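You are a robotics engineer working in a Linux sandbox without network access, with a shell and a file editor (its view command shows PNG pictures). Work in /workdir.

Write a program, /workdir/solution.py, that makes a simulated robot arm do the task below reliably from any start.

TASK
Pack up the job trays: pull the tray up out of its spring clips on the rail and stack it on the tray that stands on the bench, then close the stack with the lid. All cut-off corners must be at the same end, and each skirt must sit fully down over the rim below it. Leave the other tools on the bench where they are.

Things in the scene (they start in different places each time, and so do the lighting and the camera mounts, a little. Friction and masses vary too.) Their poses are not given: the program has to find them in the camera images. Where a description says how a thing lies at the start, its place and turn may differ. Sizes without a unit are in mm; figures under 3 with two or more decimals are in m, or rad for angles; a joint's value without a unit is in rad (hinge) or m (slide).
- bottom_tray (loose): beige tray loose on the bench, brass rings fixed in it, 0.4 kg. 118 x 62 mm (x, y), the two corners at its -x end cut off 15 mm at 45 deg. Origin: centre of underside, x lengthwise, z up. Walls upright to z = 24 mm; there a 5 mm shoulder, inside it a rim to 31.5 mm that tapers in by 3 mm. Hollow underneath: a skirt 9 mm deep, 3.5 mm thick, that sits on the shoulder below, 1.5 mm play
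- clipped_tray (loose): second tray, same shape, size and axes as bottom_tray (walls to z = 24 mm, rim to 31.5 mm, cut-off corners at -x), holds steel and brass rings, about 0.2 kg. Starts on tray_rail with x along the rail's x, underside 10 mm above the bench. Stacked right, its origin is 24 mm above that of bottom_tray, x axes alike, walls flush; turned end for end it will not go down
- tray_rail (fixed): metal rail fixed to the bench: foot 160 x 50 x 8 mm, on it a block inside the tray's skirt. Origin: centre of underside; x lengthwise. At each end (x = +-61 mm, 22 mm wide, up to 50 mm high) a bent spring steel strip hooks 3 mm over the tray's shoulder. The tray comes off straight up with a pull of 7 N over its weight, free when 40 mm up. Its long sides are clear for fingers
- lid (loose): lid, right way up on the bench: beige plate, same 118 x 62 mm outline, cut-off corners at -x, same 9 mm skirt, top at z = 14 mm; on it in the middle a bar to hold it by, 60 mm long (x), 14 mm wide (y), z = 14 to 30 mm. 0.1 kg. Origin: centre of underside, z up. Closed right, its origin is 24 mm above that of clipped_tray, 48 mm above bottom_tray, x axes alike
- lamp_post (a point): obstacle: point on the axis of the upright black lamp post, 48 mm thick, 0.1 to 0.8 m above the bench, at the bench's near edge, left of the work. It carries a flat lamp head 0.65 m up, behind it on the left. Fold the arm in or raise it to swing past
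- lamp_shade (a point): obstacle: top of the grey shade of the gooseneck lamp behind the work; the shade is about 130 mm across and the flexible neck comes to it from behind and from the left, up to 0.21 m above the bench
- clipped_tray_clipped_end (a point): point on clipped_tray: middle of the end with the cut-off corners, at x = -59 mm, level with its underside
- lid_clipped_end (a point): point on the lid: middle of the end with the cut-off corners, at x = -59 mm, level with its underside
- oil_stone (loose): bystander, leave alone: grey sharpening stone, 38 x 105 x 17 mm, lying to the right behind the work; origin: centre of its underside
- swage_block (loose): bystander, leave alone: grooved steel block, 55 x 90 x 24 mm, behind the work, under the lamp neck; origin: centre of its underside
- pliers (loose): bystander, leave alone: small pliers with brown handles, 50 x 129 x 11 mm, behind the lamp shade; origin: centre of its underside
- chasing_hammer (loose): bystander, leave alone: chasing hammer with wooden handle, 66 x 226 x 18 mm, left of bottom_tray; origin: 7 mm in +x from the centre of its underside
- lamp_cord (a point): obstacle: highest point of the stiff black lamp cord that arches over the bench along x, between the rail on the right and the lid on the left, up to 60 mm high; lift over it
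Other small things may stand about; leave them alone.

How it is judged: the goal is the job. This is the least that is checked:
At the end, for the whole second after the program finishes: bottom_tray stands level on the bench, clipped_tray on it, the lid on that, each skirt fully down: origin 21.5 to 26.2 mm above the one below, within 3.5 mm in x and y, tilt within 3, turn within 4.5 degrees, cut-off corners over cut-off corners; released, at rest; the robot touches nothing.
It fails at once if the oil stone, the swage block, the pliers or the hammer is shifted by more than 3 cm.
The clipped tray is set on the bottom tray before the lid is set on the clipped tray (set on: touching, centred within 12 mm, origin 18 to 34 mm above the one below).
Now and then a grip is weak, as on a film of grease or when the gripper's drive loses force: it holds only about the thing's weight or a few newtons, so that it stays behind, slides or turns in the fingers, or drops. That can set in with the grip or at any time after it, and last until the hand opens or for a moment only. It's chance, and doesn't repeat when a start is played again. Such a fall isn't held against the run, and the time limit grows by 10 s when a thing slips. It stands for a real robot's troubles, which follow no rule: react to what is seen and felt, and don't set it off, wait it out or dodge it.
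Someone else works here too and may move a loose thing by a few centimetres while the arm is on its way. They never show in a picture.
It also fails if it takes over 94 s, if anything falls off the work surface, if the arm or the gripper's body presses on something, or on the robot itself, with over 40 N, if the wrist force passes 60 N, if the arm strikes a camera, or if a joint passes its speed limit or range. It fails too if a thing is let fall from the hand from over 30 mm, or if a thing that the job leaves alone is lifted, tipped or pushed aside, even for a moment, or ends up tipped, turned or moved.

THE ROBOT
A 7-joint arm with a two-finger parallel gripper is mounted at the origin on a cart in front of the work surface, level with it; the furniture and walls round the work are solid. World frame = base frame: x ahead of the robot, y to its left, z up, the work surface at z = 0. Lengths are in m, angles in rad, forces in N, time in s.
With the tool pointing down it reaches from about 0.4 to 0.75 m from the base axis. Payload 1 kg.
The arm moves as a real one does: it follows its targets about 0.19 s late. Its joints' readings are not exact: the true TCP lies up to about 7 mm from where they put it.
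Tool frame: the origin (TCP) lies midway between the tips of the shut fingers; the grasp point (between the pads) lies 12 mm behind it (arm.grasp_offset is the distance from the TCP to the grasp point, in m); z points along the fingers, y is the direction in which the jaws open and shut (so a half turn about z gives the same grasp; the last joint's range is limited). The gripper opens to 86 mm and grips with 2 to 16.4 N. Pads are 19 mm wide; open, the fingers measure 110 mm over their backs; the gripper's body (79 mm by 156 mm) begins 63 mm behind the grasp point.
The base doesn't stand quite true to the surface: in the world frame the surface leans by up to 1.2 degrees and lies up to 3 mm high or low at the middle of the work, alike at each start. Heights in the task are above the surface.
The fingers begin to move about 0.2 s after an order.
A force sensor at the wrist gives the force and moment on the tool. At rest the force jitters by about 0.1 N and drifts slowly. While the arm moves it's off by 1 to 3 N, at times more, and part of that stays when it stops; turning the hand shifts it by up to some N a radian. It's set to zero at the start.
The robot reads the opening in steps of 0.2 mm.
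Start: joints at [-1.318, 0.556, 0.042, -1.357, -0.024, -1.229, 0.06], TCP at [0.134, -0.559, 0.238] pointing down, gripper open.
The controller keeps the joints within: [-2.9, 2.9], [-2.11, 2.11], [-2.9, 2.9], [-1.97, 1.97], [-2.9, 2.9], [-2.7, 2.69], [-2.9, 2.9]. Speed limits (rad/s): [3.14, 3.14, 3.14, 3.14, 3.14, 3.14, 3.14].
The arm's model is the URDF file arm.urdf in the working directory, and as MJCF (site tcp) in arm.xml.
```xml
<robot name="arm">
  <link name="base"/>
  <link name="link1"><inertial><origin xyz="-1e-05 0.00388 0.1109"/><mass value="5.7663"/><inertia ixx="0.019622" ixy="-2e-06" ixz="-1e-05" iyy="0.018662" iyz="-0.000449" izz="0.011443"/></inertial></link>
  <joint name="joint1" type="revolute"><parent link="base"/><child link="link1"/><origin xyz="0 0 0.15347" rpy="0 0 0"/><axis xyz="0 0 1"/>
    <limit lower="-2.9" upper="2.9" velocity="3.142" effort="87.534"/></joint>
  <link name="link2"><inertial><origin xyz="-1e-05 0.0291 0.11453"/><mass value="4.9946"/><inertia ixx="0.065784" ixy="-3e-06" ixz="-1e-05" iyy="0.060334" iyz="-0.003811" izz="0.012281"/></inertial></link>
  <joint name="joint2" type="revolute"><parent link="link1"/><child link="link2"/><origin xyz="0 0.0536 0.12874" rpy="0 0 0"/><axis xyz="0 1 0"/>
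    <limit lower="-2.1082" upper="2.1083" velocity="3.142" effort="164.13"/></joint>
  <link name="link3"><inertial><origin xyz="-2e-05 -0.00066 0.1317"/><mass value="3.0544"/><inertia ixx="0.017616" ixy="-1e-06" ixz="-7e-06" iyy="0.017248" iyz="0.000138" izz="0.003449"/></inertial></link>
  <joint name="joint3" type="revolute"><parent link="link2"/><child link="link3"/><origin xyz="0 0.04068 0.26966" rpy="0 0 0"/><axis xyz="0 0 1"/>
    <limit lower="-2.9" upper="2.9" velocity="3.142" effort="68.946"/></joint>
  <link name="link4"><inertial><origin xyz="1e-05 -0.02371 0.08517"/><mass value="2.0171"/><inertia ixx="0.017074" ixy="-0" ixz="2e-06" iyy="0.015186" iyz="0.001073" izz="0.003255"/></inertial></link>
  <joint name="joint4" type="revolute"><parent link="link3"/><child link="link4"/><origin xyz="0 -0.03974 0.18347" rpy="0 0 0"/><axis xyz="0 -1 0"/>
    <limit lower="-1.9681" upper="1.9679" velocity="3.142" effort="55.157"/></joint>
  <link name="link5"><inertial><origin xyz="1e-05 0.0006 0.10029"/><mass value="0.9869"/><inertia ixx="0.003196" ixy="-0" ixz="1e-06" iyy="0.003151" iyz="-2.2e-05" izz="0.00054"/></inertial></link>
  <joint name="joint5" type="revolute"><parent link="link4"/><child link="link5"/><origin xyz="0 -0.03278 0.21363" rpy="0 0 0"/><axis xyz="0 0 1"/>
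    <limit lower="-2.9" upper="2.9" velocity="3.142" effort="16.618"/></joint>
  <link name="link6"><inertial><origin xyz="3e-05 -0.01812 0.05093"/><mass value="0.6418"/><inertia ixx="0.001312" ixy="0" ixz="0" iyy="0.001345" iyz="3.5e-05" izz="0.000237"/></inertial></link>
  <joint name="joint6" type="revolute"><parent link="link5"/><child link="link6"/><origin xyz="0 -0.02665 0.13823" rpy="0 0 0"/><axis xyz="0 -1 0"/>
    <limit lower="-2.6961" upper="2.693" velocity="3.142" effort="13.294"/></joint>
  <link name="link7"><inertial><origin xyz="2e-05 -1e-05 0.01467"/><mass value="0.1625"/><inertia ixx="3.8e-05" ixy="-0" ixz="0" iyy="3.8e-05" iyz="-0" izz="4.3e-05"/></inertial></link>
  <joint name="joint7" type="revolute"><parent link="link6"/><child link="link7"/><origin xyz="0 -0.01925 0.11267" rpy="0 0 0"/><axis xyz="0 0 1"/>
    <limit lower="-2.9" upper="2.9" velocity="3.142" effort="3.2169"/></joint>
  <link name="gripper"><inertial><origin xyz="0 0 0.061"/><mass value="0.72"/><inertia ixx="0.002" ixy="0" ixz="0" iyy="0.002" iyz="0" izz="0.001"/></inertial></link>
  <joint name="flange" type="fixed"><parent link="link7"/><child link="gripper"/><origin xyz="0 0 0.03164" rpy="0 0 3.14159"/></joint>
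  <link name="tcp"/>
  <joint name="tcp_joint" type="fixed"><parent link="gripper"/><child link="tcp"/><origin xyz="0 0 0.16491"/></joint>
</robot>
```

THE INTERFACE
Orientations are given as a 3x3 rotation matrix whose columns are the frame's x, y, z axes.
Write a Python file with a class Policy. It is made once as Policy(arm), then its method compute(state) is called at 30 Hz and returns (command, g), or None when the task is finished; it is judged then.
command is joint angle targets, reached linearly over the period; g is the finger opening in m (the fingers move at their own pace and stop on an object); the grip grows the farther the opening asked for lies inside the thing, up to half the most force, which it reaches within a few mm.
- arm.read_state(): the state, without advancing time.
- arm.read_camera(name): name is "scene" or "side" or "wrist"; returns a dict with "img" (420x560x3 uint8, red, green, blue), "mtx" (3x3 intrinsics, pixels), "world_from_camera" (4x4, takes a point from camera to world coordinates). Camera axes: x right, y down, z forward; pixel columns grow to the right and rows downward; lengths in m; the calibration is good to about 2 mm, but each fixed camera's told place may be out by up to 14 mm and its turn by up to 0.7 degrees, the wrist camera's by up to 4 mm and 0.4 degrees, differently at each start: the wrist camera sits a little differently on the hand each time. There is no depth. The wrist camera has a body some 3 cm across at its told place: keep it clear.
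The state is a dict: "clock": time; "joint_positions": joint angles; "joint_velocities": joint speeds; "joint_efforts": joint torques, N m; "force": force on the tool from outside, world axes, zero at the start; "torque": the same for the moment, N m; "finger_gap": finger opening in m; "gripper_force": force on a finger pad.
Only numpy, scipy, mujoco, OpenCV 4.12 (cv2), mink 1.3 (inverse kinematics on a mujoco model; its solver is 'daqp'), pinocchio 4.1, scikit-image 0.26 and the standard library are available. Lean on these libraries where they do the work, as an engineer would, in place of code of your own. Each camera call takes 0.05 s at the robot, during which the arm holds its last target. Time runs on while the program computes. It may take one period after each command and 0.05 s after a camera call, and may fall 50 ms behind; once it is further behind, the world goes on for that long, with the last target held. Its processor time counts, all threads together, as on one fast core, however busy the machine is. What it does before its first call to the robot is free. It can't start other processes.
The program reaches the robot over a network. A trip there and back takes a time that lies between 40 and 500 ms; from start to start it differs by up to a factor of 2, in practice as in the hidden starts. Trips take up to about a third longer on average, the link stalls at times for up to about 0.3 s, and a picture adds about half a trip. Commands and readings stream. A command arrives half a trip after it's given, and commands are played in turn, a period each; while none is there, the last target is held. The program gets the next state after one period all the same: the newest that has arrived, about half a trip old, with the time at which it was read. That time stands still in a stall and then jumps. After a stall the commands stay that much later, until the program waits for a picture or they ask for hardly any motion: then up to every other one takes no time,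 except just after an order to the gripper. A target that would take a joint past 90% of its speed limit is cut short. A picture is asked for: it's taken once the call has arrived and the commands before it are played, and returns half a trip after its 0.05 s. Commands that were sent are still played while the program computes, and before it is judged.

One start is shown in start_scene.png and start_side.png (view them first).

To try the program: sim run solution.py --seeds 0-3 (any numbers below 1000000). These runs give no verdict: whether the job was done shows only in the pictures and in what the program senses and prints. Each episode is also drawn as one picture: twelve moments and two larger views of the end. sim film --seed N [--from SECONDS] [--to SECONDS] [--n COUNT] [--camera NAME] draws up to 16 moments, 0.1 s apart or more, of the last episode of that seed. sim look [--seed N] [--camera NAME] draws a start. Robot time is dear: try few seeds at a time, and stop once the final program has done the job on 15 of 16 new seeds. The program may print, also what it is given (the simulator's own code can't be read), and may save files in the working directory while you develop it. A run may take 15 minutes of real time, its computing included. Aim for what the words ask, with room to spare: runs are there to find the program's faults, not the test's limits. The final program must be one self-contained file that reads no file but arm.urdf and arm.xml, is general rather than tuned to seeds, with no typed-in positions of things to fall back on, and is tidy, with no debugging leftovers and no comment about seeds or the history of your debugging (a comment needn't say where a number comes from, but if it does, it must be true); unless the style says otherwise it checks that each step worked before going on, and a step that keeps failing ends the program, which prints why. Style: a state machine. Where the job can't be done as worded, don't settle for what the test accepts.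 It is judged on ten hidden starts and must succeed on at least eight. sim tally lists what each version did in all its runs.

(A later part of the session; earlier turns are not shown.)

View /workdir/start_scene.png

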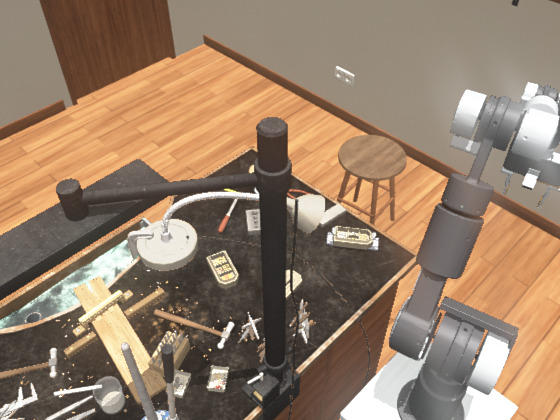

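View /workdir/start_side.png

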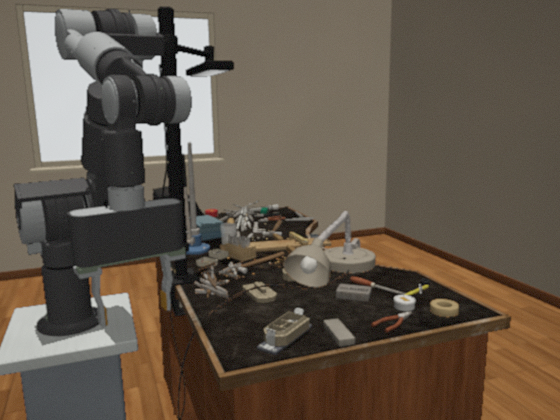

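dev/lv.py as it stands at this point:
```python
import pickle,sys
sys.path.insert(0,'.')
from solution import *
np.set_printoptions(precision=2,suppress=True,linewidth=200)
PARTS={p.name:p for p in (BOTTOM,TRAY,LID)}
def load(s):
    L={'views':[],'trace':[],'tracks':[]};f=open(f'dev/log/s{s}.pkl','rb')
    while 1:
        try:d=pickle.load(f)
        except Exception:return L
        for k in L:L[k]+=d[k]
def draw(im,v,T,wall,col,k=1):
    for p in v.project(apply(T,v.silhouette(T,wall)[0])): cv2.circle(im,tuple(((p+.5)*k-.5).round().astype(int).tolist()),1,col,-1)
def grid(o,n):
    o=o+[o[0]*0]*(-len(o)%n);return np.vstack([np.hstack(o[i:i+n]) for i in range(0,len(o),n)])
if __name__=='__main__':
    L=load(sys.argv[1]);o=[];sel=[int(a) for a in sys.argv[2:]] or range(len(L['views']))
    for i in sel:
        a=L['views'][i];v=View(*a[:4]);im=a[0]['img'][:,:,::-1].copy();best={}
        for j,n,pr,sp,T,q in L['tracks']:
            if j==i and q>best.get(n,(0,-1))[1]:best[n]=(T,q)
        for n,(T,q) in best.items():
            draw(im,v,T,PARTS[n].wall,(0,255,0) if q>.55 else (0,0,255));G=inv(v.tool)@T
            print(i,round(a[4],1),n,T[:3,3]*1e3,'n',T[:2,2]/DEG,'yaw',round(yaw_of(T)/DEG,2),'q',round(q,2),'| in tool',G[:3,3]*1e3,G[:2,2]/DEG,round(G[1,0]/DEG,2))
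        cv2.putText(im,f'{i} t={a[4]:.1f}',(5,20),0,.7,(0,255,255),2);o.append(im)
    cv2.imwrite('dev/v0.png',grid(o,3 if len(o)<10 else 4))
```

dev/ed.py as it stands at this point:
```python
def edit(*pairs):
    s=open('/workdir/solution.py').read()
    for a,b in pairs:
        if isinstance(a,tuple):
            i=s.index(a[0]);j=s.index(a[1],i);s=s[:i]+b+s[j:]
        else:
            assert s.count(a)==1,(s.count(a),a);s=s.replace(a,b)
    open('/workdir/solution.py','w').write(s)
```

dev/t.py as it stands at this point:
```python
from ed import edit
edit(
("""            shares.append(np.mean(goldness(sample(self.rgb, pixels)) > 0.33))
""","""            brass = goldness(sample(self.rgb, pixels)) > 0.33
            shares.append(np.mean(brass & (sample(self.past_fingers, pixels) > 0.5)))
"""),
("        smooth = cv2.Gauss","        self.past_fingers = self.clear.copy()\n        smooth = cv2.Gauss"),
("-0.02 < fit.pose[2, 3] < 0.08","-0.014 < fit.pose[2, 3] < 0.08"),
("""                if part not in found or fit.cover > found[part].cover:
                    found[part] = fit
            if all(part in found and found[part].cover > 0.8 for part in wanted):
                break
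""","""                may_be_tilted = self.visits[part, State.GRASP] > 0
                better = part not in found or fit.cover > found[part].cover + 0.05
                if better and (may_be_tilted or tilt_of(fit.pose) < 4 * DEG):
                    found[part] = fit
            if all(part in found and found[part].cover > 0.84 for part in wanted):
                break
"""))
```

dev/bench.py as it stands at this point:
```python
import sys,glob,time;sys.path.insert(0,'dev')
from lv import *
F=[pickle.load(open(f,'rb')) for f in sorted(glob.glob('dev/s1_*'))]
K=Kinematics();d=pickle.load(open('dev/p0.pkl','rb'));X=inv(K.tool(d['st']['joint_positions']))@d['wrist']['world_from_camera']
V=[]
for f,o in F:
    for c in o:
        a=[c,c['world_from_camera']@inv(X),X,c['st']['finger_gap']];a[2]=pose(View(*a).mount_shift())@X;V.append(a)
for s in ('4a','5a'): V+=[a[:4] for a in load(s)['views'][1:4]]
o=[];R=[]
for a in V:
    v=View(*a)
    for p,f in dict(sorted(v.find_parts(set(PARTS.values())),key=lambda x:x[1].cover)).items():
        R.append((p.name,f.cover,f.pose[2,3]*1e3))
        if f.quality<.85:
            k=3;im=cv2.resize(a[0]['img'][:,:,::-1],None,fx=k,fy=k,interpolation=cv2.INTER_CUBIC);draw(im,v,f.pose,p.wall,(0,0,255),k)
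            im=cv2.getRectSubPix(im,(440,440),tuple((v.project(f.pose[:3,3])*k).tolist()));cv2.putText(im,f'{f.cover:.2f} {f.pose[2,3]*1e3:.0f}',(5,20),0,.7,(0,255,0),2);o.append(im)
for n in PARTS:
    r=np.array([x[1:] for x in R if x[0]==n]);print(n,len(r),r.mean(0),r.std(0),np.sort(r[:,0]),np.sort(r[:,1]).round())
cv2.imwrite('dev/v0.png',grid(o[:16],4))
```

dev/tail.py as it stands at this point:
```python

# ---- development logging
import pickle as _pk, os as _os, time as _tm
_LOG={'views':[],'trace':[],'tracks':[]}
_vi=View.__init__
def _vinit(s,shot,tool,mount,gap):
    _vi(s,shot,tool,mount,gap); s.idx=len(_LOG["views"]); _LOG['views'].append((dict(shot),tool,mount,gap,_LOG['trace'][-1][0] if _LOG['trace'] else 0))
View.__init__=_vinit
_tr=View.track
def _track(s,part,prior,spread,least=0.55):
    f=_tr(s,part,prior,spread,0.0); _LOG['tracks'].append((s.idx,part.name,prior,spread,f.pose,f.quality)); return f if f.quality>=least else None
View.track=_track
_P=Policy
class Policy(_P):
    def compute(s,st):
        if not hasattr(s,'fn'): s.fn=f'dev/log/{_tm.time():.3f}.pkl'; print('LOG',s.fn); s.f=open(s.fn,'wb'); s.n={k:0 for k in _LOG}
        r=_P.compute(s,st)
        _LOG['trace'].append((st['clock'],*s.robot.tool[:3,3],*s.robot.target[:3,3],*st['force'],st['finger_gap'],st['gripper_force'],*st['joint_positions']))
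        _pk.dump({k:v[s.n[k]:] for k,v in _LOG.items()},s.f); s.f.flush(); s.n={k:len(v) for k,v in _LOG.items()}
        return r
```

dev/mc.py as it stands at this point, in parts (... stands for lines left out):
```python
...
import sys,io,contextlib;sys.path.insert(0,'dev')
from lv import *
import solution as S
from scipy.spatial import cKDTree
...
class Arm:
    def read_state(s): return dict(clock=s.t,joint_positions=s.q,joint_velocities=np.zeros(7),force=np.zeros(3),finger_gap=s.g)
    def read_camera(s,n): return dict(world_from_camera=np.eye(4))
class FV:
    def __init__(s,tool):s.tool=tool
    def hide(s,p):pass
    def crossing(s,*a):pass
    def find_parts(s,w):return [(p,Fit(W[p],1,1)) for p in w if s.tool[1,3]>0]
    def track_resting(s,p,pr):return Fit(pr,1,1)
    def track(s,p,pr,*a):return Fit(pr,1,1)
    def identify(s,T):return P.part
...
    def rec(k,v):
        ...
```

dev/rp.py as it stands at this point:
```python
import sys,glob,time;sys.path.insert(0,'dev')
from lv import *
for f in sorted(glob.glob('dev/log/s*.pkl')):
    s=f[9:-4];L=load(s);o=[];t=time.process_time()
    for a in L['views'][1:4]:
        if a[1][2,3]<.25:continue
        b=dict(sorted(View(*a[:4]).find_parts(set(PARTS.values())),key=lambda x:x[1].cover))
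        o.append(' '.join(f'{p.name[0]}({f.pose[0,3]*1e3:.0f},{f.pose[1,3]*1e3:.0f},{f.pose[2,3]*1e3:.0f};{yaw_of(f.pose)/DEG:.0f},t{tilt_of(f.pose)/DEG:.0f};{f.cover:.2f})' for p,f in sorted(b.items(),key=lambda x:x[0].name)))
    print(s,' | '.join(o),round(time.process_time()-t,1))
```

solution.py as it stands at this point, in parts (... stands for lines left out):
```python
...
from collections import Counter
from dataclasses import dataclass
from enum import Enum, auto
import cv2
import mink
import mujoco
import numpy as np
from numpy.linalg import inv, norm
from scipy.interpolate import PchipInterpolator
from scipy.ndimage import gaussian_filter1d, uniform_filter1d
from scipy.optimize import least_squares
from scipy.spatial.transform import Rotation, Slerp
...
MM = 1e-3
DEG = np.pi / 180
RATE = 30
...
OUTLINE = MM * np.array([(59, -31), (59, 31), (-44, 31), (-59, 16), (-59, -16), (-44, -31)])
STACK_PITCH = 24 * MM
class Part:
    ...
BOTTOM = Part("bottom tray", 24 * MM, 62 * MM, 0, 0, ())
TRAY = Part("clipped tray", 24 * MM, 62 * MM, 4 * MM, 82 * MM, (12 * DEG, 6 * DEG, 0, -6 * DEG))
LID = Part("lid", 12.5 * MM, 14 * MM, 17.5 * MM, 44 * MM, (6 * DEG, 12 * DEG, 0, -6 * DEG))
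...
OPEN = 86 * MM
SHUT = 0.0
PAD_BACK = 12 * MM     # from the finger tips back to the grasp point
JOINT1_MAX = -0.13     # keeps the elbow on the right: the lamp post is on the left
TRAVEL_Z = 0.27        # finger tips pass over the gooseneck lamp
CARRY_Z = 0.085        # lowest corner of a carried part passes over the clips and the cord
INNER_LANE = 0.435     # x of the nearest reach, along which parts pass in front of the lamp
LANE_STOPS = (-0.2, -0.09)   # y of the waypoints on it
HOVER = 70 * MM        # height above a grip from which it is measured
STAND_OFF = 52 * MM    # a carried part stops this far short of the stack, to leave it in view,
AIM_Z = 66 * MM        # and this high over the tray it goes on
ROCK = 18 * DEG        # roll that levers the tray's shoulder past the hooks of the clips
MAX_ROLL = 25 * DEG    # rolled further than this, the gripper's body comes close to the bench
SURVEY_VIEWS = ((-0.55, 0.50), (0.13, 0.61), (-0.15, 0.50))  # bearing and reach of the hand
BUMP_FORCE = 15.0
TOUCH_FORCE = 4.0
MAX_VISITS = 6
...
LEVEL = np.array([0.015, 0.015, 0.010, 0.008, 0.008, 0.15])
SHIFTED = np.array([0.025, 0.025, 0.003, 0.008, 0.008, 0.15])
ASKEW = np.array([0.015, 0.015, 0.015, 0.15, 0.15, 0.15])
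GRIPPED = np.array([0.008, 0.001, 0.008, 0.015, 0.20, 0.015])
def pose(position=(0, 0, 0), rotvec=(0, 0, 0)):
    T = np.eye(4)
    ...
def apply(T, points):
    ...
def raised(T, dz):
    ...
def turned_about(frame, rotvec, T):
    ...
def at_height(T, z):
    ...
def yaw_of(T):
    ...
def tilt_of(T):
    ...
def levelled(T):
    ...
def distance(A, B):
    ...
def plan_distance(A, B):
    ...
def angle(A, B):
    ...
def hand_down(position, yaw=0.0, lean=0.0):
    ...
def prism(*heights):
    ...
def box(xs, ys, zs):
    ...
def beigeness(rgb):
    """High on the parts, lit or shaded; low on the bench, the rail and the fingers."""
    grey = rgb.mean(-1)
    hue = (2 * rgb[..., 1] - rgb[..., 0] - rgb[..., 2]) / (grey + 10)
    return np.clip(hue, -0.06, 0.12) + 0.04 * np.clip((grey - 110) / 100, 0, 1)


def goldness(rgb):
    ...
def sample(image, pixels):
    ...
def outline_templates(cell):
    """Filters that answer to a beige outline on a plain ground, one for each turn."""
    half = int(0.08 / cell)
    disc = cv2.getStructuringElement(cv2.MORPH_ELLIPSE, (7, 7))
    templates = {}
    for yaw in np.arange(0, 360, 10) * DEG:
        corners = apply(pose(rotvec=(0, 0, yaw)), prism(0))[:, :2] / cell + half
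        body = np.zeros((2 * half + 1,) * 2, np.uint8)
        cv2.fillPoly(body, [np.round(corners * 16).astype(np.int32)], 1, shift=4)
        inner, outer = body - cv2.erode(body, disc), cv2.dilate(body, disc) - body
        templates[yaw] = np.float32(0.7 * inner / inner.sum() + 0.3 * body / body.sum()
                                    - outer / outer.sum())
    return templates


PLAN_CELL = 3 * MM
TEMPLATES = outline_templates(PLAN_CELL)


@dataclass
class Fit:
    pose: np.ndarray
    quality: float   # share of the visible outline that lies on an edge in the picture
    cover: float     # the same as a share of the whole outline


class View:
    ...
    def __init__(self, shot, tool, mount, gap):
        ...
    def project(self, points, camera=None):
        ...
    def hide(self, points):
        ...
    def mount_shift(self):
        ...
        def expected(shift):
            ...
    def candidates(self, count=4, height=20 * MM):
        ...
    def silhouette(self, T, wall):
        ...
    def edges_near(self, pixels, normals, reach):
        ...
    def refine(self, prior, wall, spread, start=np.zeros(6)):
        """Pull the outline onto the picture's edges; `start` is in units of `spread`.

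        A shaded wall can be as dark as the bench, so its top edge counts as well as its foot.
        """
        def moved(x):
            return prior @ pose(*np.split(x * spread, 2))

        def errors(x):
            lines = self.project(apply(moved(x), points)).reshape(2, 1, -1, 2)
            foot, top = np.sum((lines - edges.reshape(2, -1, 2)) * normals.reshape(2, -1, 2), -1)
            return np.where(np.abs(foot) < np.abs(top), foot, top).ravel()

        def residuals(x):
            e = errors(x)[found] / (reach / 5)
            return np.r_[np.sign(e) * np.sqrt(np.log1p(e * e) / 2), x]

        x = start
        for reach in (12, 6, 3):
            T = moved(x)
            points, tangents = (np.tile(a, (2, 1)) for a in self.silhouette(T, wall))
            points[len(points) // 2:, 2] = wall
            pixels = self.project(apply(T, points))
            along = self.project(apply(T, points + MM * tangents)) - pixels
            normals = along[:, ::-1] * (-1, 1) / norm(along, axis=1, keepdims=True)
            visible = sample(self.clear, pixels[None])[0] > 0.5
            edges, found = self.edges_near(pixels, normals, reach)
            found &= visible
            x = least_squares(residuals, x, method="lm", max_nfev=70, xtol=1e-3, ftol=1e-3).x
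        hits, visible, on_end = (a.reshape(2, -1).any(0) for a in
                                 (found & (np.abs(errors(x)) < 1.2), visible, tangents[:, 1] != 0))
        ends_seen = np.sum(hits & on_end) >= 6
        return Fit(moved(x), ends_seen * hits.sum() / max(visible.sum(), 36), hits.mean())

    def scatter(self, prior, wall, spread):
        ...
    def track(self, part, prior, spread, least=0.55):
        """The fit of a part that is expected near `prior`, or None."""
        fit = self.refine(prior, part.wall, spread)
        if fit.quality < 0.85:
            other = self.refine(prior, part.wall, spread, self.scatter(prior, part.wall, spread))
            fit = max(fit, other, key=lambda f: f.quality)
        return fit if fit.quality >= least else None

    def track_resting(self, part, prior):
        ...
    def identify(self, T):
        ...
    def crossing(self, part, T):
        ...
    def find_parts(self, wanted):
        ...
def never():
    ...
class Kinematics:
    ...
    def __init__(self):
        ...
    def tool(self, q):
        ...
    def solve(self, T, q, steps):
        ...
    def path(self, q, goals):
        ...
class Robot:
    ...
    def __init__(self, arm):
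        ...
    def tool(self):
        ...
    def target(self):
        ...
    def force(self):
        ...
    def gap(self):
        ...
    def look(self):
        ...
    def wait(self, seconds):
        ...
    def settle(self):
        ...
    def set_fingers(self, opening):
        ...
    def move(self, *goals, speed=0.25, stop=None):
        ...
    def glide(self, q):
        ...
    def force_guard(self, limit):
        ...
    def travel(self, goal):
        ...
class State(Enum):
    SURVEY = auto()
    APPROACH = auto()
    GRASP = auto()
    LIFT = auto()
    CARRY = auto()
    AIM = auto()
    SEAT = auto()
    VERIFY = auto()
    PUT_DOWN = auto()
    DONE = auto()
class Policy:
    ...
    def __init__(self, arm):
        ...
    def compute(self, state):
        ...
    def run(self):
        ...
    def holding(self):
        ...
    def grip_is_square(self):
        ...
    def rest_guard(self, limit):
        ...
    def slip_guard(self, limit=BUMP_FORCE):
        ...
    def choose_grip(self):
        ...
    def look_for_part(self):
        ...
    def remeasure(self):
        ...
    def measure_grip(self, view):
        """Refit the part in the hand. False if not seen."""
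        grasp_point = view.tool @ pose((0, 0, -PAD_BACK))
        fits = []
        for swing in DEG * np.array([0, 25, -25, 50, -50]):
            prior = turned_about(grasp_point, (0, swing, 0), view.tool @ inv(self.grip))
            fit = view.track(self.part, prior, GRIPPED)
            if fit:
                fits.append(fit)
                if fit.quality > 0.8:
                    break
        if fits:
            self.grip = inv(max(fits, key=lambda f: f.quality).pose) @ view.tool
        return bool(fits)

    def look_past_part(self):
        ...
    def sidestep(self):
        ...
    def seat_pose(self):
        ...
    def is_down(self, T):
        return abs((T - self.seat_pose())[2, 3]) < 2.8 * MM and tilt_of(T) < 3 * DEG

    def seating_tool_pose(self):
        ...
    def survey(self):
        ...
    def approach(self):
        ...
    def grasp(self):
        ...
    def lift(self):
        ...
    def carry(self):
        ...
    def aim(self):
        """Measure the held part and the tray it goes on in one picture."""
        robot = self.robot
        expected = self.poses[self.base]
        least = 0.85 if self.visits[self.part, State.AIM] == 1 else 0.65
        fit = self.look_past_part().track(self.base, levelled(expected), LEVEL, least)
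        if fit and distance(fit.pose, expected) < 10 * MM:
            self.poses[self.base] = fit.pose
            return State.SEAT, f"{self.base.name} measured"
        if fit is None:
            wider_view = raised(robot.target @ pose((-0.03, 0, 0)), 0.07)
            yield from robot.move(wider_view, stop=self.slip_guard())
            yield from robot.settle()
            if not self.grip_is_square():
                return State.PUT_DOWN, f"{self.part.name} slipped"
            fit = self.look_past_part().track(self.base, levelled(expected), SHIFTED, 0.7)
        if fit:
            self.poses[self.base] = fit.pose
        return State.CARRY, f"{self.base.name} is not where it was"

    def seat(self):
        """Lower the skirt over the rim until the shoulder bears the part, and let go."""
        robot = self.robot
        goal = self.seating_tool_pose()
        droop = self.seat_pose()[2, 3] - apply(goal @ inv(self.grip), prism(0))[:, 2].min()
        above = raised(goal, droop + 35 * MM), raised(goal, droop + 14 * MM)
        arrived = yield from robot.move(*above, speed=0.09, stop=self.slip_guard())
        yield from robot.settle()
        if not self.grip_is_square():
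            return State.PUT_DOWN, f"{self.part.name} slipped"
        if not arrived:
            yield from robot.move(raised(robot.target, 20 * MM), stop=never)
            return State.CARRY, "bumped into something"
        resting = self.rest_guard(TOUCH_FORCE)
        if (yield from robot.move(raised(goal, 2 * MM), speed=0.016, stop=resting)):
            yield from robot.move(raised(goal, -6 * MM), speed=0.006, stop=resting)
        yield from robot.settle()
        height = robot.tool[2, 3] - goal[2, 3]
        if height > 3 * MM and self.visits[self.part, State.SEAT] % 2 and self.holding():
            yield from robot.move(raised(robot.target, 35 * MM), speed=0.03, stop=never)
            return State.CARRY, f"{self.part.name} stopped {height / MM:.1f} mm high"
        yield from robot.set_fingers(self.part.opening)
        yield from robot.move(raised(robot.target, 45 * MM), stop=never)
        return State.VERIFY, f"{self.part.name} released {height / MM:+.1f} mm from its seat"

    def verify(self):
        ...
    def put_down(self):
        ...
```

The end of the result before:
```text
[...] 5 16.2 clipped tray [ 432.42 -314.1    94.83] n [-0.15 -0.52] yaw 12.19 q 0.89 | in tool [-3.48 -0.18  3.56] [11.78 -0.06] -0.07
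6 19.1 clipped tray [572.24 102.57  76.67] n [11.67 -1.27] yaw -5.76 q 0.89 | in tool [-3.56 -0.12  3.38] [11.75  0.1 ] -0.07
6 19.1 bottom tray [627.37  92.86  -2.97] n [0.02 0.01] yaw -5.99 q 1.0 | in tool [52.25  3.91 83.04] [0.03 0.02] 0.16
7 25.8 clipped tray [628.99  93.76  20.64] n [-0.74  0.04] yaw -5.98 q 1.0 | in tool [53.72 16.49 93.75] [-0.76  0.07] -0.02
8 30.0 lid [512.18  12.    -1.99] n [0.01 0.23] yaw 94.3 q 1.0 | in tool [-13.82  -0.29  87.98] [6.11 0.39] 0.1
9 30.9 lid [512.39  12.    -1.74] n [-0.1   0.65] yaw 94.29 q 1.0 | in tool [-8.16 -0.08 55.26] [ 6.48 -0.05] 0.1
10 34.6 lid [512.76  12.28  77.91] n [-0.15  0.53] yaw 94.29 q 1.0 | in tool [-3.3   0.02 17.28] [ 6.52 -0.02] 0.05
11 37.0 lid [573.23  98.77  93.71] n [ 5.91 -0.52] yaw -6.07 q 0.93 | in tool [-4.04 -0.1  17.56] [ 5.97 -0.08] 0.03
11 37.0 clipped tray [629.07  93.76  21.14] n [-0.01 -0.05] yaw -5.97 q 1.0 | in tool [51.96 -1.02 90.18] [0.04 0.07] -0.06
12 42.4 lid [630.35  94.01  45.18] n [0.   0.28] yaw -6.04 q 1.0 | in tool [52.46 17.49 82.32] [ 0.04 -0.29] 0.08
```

```bash
cd /workdir; cat > dev/z.py <<'E'
import sys;sys.path.insert(0,'dev')
from lv import *
o=[]
for s,j in ((2001,5),(2001,6),(2005,6),(2005,7),(2006,7),(2006,8)):
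    L=load(s);a=L['views'][j];v=View(*a[:4]);k=2.4;im=cv2.resize(a[0]['img'][:,:,::-1],None,fx=k,fy=k,interpolation=cv2.INTER_CUBIC);best={}
    for i,n,pr,sp,T,q in L['tracks']:
        if i==j:
            print(s,j,n,round(q,2),(inv(v.tool)@T)[:3,3]*1e3)
            if q>best.get(n,(0,-1))[1]:best[n]=(T,q)
    for n,(T,q) in best.items():draw(im,v,T,PARTS[n].wall,(0,0,255),k)
    o.append(im[:1008,300:920])
cv2.imwrite('dev/v0.png',grid(o,3))
E
python3 dev/z.py; sim film --seed 2015 --from 38 --to 43.5 --n 12 --camera wrist; cp pics/$(ls -t pics | head -1) dev/v1.png
```

View /workdir/dev/v0.png

View /workdir/dev/v1.png

View /workdir/pics/film_67_2012.png

```text
2001 5 clipped tray 1.0 [-3.26 -0.23  3.77]
2001 6 clipped tray 0.77 [-3.31 -0.05  3.64]
2001 6 clipped tray 0.76 [-3.25 -0.35  4.23]
2001 6 clipped tray 0.85 [-10.9   -0.2    2.17]
2001 6 bottom tray 0.93 [52.75  2.52 83.41]
2005 6 clipped tray 0.79 [-1.2  -0.04  3.82]
2005 6 clipped tray 0.77 [-1.2  -0.05  3.82]
2005 6 clipped tray 0.79 [-1.21 -0.04  3.81]
2005 6 clipped tray 0.68 [ 0.71  1.38 -0.08]
2005 6 clipped tray 0.68 [-3.71 -0.13 -1.92]
2005 6 bottom tray 0.35 [48.55 -0.59 76.15]
2005 7 clipped tray 0.96 [-1.1  -0.    3.71]
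2005 7 bottom tray 0.0 [ 82.33   4.99 142.62]
2006 7 clipped tray 0.92 [-2.67  0.24  3.47]
2006 7 bottom tray 0.88 [52.07 -0.09 80.88]
2006 8 clipped tray 0.83 [53.73 16.76 90.42]
picture: /workdir/pics/part_3_2015.png
```

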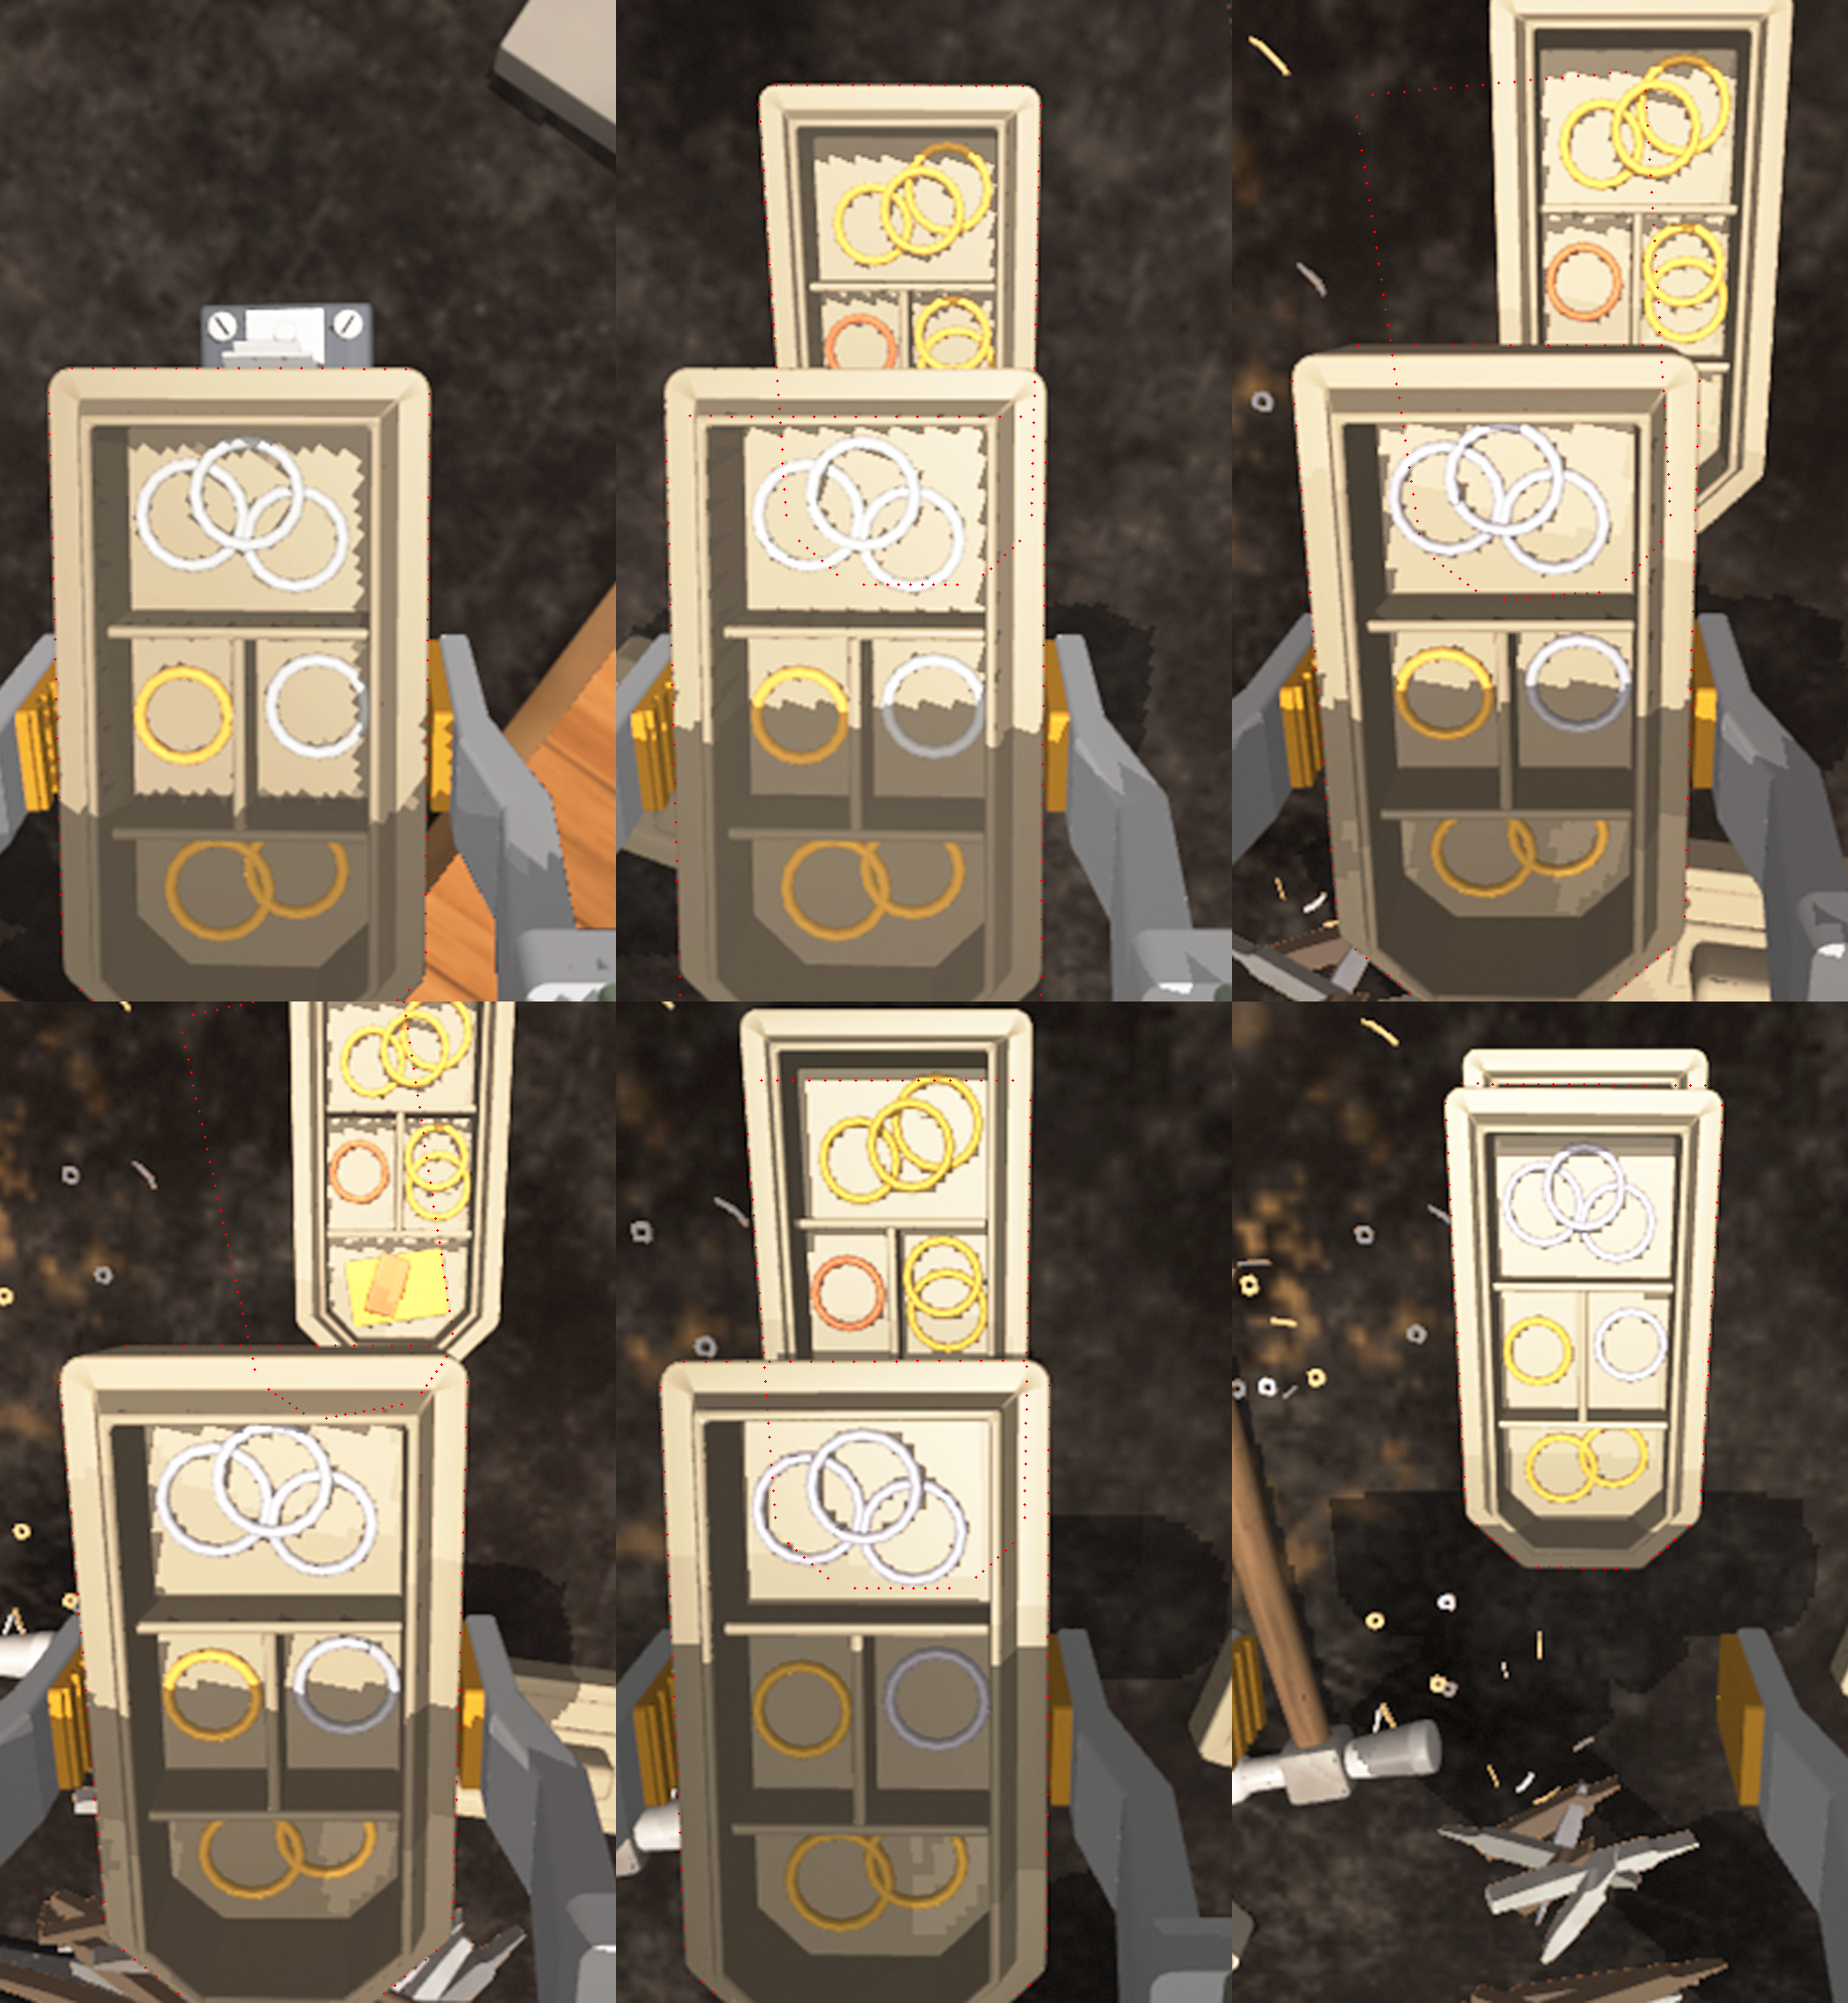

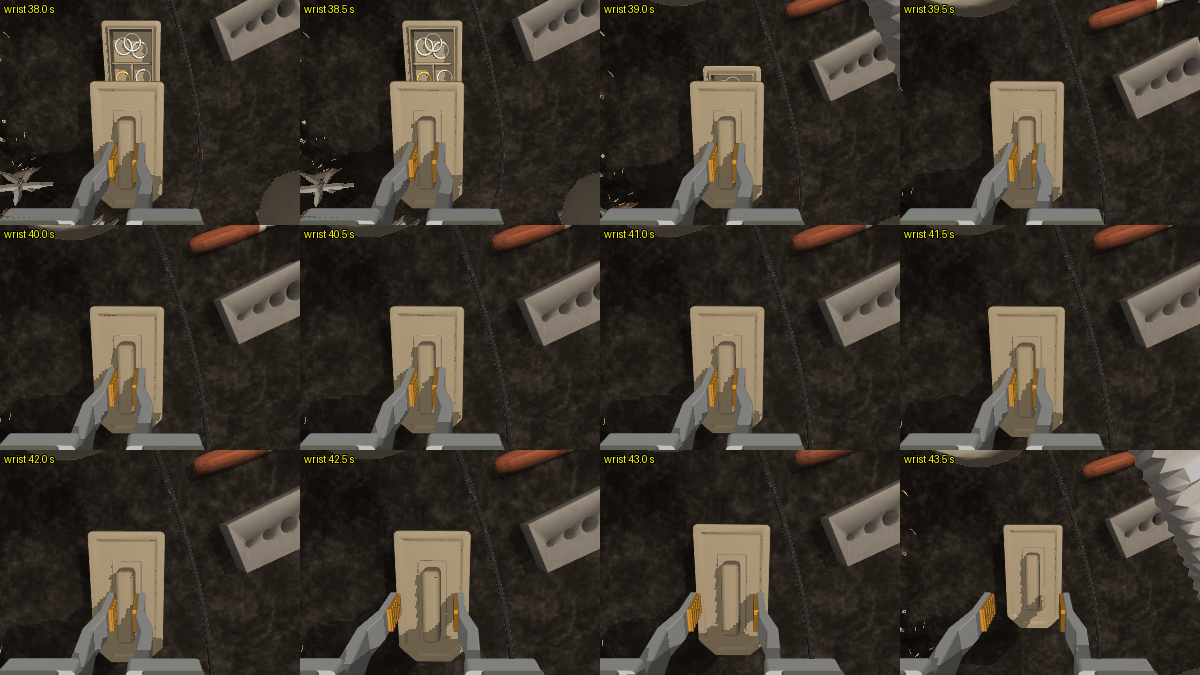

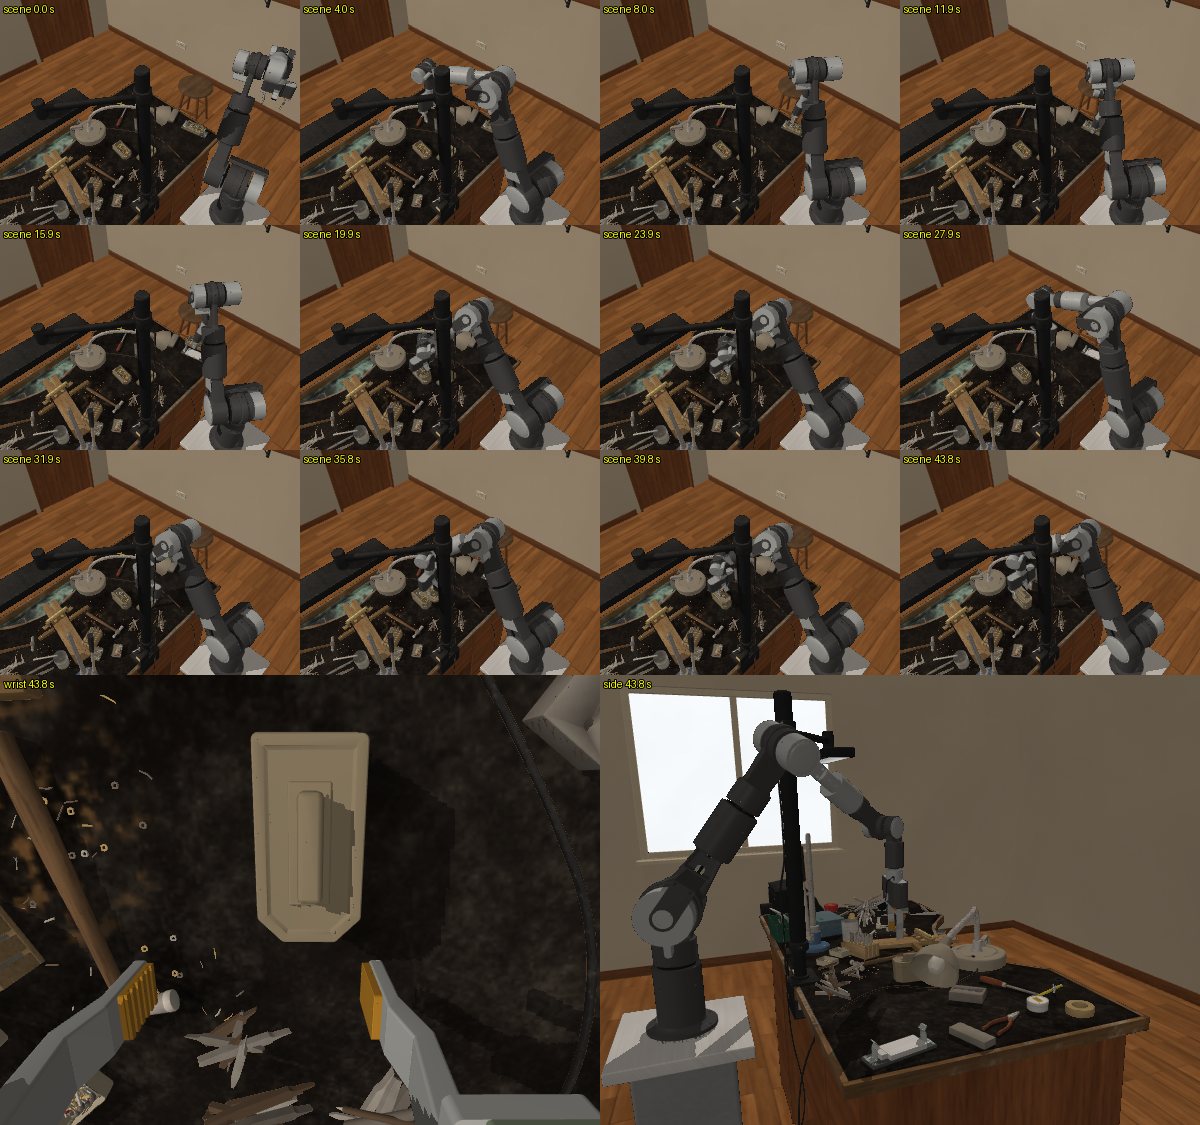

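```bash
cd /workdir; cat > dev/t.py <<'E'
from ed import edit
edit(
("    return np.clip(hue, -0.06, 0.12) + 0.04 * np.clip((grey - 110) / 100, 0, 1)\n","""    bright, bluish = np.clip((grey - 110) / 100, 0, 1), np.clip(-goldness(rgb) / 0.08, 0, 1)
    return np.clip(hue, -0.06, 0.12) + 0.04 * (bright - bluish)
"""),
("    cover: float     # the same as a share of the whole outline\n","""    cover: float     # the same as a share of the whole outline
    has_end: bool    # whether an end shows against the ground; the trays have edges inside too
"""),
("""        hits, visible, on_end = (a.reshape(2, -1).any(0) for a in
                                 (found & (np.abs(errors(x)) < 1.2), visible, tangents[:, 1] != 0))
        ends_seen = np.sum(hits & on_end) >= 6
        return Fit(moved(x), ends_seen * hits.sum() / max(visible.sum(), 36), hits.mean())
""","""        hits = found & (np.abs(errors(x)) < 1.2)
        beyond = pixels[:, None] + np.arange(3, 9)[:, None] * normals[:, None]
        on_end = hits & (tangents[:, 1] != 0) & (sample(self.beige, beyond).mean(1) < 0.5)
        hits, visible, on_end = (a.reshape(2, -1).any(0) for a in (hits, visible, on_end))
        return Fit(moved(x), hits.sum() / max(visible.sum(), 36), hits.mean(), on_end.sum() >= 4)
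"""),
("""        if fit.quality < 0.85:
            other""","""        if fit.quality < 0.9 or not fit.has_end:
            other"""),
("""key=lambda f: f.quality)
        return fit if fit.quality >= least else None""","""key=lambda f: (f.has_end, f.quality))
        return fit if fit.has_end and fit.quality >= least else None"""),
("""        grasp_point = view.tool @ pose((0, 0, -PAD_BACK))
        fits = []
""","""        expected = view.tool @ inv(self.grip)
        fit = view.refine(expected, self.part.wall, GRIPPED)
        if fit.quality > 0.65 and distance(fit.pose, expected) < 2 * MM \\
                and angle(fit.pose, expected) < 3 * DEG:
            self.grip = inv(fit.pose) @ view.tool
            return True
        grasp_point = view.tool @ pose((0, 0, -PAD_BACK))
        fits = []
"""),
("""            prior = turned_about(grasp_point, (0, swing, 0), view.tool @ inv(self.grip))
            fit = view.track(self.part, prior, GRIPPED)""","""            fit = view.track(self.part, turned_about(grasp_point, (0, swing, 0), expected), GRIPPED)"""),
("""            wider_view = raised(robot.target @ pose((-0.03, 0, 0)), 0.07)
            yield from robot.move(wider_view, stop""","""            yield from robot.move(raised(robot.target, 0.11), stop"""),
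("raised(goal, -6 * MM), speed=0.006","raised(goal, -3.5 * MM), speed=0.005"),
("height > 3 * MM and","height > 2.2 * MM and"),
("< 2.8 * MM and tilt_of(T) < 3 * DEG","< 2 * MM and tilt_of(T) < 2.5 * DEG"),
)
E
python3 dev/t.py
python3 - <<'E'
s=open('/workdir/dev/tail.py').read()
s=s.replace("f=_tr(s,part,prior,spread,0.0);","f=_tr(s,part,prior,spread,0.0) or Fit(prior,-.01,0,False);")
open('/workdir/dev/tail.py','w').write(s)
E
sed -i 's/,1,1)/,1,1,True)/g' dev/mc.py
cat > dev/rg.py <<'E'
import sys,glob,time,types;sys.path.insert(0,'dev')
from lv import *
import solution as S,inspect,textwrap
src=textwrap.dedent(inspect.getsource(View.refine)).replace("    return Fit(","    self.ne=int(on_end.sum())\n    return Fit(");exec(src,S.__dict__);View.refine=S.refine
E={};N=0
for f in sorted(glob.glob('dev/log/s*.pkl')):
    s=f[9:-4];L=load(s)
    for j,a in enumerate(L['views']):
        tr=[t for t in L['tracks'] if t[0]==j]
        if a[1][2,3]>.25 or not tr or (s in('2005','2006','2001','13') and j>13):continue
        v=View(*a[:4]);jobs=[]
        for n in dict.fromkeys(t[1] for t in tr):
            ts=[t for t in tr if t[1]==n];_,_,pr,sp,_,_=ts[0];T,q=max(ts,key=lambda t:t[5])[4:];p=PARTS[n];N+=1
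            if sp[1]==.001:
                P=Policy.__new__(Policy);P.part=p;P.grip=inv(pr)@v.tool;P.robot=types.SimpleNamespace(look=lambda:v);ok=P.measure_grip(v);T2=v.tool@inv(P.grip) if ok else None;P.look_past_part();k='held';q2=0
            else:
                ft=v.track(p,pr,sp);T2=ft and ft.pose;q2=ft and round(ft.quality,2);k='aim' if a[3]<.07 else 'rail' if pr[1,3]<-.2 else 'rest'
                if ft:v.refine(ft.pose,p.wall,sp);E.setdefault(k,[]).append(v.ne)
            if T2 is None or distance(T,T2)>.001: print(s,j,k,n,'old q',round(q,2),'new',q2,None if T2 is None else (T2-T)[:3,3]*1e3)
print(N,{k:sorted(e)[:12] for k,e in E.items()})
E
python3 dev/rg.py; python3 dev/bench.py;  python3 dev/rp.py | cut -c1-200
```

```text
13 6 aim bottom tray old q 0.0 new None None
14 13 rest lid old q 0.98 new None None
18a 6 aim bottom tray old q 0.0 new None None
2001 6 held clipped tray old q 0.85 new 0 [ 7.29  2.12 -1.46]
2001 8 rest clipped tray old q 1.0 new 0.96 [0.83 0.03 1.58]
2001 11 held clipped tray old q 0.89 new 0 [ 6.92  1.97 -1.16]
2001 13 rest clipped tray old q 1.0 new 0.86 [0.96 0.35 2.04]
2005 6 aim bottom tray old q 0.35 new 1.0 [ 21.74 -21.33   2.51]
2005 7 aim bottom tray old q 0.0 new None None
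2005 8 aim bottom tray old q 0.0 new 1.0 [ 21.47 -21.63   1.41]
2005 9 aim bottom tray old q 0.0 new None None
2005 10 aim bottom tray old q 0.0 new 1.0 [ 21.79 -21.91  -1.2 ]
2005 11 aim bottom tray old q 0.0 new None None
2005 12 aim bottom tray old q 0.24 new 1.0 [ 21.69 -21.34   2.82]
2005 13 aim bottom tray old q 0.0 new None None
2006 6 aim bottom tray old q 0.88 new None None
2006 7 aim bottom tray old q 0.88 new None None
2006 9 rest clipped tray old q 0.83 new 0.79 [ 2.21 -0.51  3.58]
2006 10 rest clipped tray old q 0.79 new 0.68 [-0.01  1.   -0.15]
2006 12 aim bottom tray old q 0.87 new None None
31 10 rest lid old q 0.85 new 0.82 [ 1.13 -0.62 -0.28]
4a 9 rest lid old q 1.0 new 1.0 [0.02 0.14 1.62]
4a 10 rest lid old q 1.0 new 1.0 [0.01 0.12 1.58]
4a 11 held lid old q 1.0 new 0 [ 0.03 -0.05  1.55]
4a 12 held lid old q 1.0 new 0 [ 1.25 -0.41  2.16]
4a 13 rest lid old q 1.0 new 1.0 [0.01 0.01 1.5 ]
5a 9 rest lid old q 1.0 new 1.0 [0.  0.1 1.6]
5a 10 rest lid old q 1.0 new 1.0 [-0.    0.1   1.57]
5a 11 held lid old q 0.91 new 0 [0.01 0.05 1.62]
5a 12 held lid old q 0.98 new 0 [ 1.11 -0.19  2.06]
5a 13 rest lid old q 0.99 new 0.99 [-0.    0.03  1.5 ]
332 {'rail': [12, 12, 12, 12, 12, 12, 13, 14, 14, 15, 15, 16], 'aim': [5, 5, 5, 5, 6, 7, 8, 8, 9, 10, 10, 10], 'rest': [4, 11, 15, 16, 17, 17, 17, 18, 19, 20, 20, 21]}
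bottom tray 19 [ 0.9  -1.68] [0.12 0.92] [0.68 0.69 0.72 0.77 0.78 0.82 0.85 0.86 0.96 0.96 0.98 0.99 1.   1.   1.   1.   1.   1.   1.  ] [-3. -3. -3. -3. -2. -2. -2. -2. -2. -2. -1. -1. -1. -1. -1. -1. -1. -0.  0.]
clipped tray 18 [0.89 6.33] [0.07 5.77] [0.72 0.76 0.83 0.83 0.85 0.86 0.86 0.89 0.89 0.89 0.91 0.91 0.93 0.94 0.95 0.96 0.98 0.99] [-9. -9.  3.  4.  7.  7.  8.  8.  9.  9.  9.  9.  9.  9. 10. 10. 10. 11.]
lid 29 [ 0.96 -1.77] [0.09 1.2 ] [0.68 0.73 0.74 0.83 0.91 0.93 0.97 0.98 0.99 0.99 0.99 1.   1.   1.   1.   1.   1.   1.   1.   1.   1.   1.   1.   1.   1.   1.   1.   1.   1.  ] [-5. -4. -3. -3. -3. -3. -3. -2. -2. -2. -2. -2. -2. -2. -2. -2. -2. -2. -1. -1. -1. -1. -1. -0. -0. -0.  0.  0.  0.]
0 c(409,-221,8;32,t0;0.89) l(518,22,2;76,t0;0.66) | b(661,112,-2;-21,t0;1.00) l(511,23,-2;76,t0;0.85) 4.5
10 c(418,-300,5;35,t1;0.93) l(502,24,0;107,t0;0.76) | b(636,149,-2;-9,t0;1.00) l(495,24,-3;107,t0;0.83) 4.4
1001 c(401,-273,8;10,t0;0.94) l(482,-44,-1;67,t0;0.98) | b(595,124,-3;17,t0;1.00) | b(596,124,-3;16,t0;1.00) c(398,-273,10;10,t0;0.94) l(477,-44,-2;67,t0;0.98) 5.9
1006 c(401,-330,7;8,t0;0.95) l(535,-16,-0;70,t0;0.75) | b(629,122,-4;-16,t0;1.00) l(526,-14,-3;71,t0;0.76) | b(633,121,-2;-16,t0;0.89) l(531,-15,-1;71,t0;1.00) 6.9
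11 c(466,-284,10;7,t0;0.86) l(525,-45,-3;91,t0;0.90) | b(616,95,-3;-19,t0;1.00) l(518,-44,-2;91,t0;0.70) 4.7
12 c(424,-297,9;15,t0;0.94) l(530,25,1;94,t0;0.57) | b(661,196,-3;-1,t0;0.94) l(522,27,-3;94,t0;0.91) 2.7
13 c(422,-302,10;6,t0;0.92) l(500,14,-2;89,t1;0.81) | b(662,167,-3;-6,t0;0.98) l(726,-116,-14;-47,t17;0.70) 4.5
14 c(493,-294,10;35,t0;0.88) | b(659,94,-2;17,t0;1.00) l(525,57,-3;86,t1;1.00) | b(660,95,-3;17,t0;1.00) l(526,59,-4;86,t1;1.00) 7.3
17 c(459,-300,10;25,t0;0.86) l(481,51,-2;-110,t0;0.53) | b(662,82,-2;3,t0;1.00) l(475,52,-1;70,t1;1.00) 4.7
17a c(459,-300,10;25,t0;0.86) l(481,51,-2;-110,t0;0.53) | b(662,82,-2;3,t0;1.00) l(475,52,-1;70,t1;1.00) 4.7
18 c(466,-262,10;28,t0;0.86) | b(683,86,-2;-24,t0;0.96) l(539,26,-2;70,t0;0.95) 4.1
18a c(466,-262,10;28,t0;0.86) | b(683,86,-2;-24,t0;0.99) l(539,26,-2;70,t0;0.95) 4.1
2 c(438,-240,5;8,t0;0.90) l(533,25,-6;102,t0;0.57) | b(658,76,-6;-9,t0;1.00) l(526,26,-7;102,t0;0.97) 4.0
2001 c(470,-290,10;36,t0;0.86) | b(674,63,-2;17,t0;1.00) l(531,64,-2;83,t0;1.00) 5.0
2005 c(448,-220,9;35,t0;0.88) l(507,32,-2;93,t0;0.68) | b(670,138,-3;11,t0;1.00) l(500,33,-3;93,t0;0.89) 4.0
2006 c(426,-227,8;21,t0;0.90) | b(638,139,-3;-0,t0;1.00) l(535,11,-2;72,t0;0.85) 3.9
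2012 c(434,-310,10;12,t0;0.92) l(519,14,2;94,t0;0.67) | b(628,96,-2;-6,t0;1.00) l(511,17,-2;95,t0;0.84) 4.2
3 c(396,-319,10;14,t0;0.91) l(491,18,0;109,t0;0.89) | b(579,95,-3;10,t0;1.00) l(483,19,-2;109,t0;0.81) 4.4
31 c(467,-269,7;21,t0;0.93) l(474,-48,-2;65,t0;0.91) | b(668,99,-2;11,t0;0.99) l(724,-115,-10;-47,t17;0.69) | c(464,-269,10;21,t0;0.78) l(470,-48,-2;65,t0;0.97) 7.6
35 c(473,-257,8;42,t0;0.88) l(532,1,-1;60,t0;0.67) | b(612,133,-3;17,t0;1.00) l(526,-0,-3;60,t0;0.79) | b(615,132,-1;17,t0;0.90) c(461,-263,6;-134,t22;0.74) l(529,-0,-1;60,t0;1.00) 7.9
37 c(406,-274,2;13,t1;0.95) l(471,-53,-2;64,t0;0.89) | b(628,69,-2;11,t0;1.00) 5.6
4 c(496,-305,11;12,t0;0.86) l(498,13,-0;90,t0;0.83) 1.9
42 c(438,-216,8;43,t0;0.92) | b(646,56,-3;-5,t0;1.00) l(528,79,-4;79,t0;0.99) 3.9
44 c(393,-288,11;19,t1;0.96) | b(640,126,-2;17,t0;1.00) l(515,82,-1;67,t0;1.00) 5.1
45 c(392,-226,8;24,t0;0.92) l(480,-18,0;73,t0;1.00) | b(586,140,-4;14,t0;0.98) l(474,-16,-2;73,t0;0.55) 4.6
4a c(496,-305,11;12,t0;0.86) l(498,13,-0;90,t0;0.83) | b(658,115,-3;-17,t0;1.00) | b(661,115,-3;-17,t0;0.69) c(491,-308,4;15,t6;0.83) l(494,13,-2;90,t0;1.00) 7.2
5 c(462,-243,10;11,t0;0.89) l(514,-11,-0;95,t0;0.91) 2.6
5a c(462,-243,10;11,t0;0.89) l(514,-11,-0;95,t0;0.91) | b(674,181,-3;-12,t0;0.99) l(506,-9,-3;95,t0;0.74) | c(458,-241,10;11,t0;0.76) l(510,-10,-2;95,t0;1.00) 6.6
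7 c(441,-250,9;36,t0;0.85) l(484,17,-0;100,t0;0.90) | b(656,89,-3;-26,t0;1.00) 3.8
8 c(435,-294,8;16,t0;0.92) l(539,6,-2;86,t3;0.62) | b(669,139,-3;-2,t0;1.00) l(530,-2,-3;86,t0;0.83) 3.9
9 c(432,-236,7;37,t0;0.88) l(514,16,-3;-94,t0;0.71) | b(662,150,-4;6,t0;1.00) l(506,6,-6;85,t0;0.81) | c(429,-236,8;37,t0;0.93) l(510,6,-4;85,t0;1.00) 6.4
```

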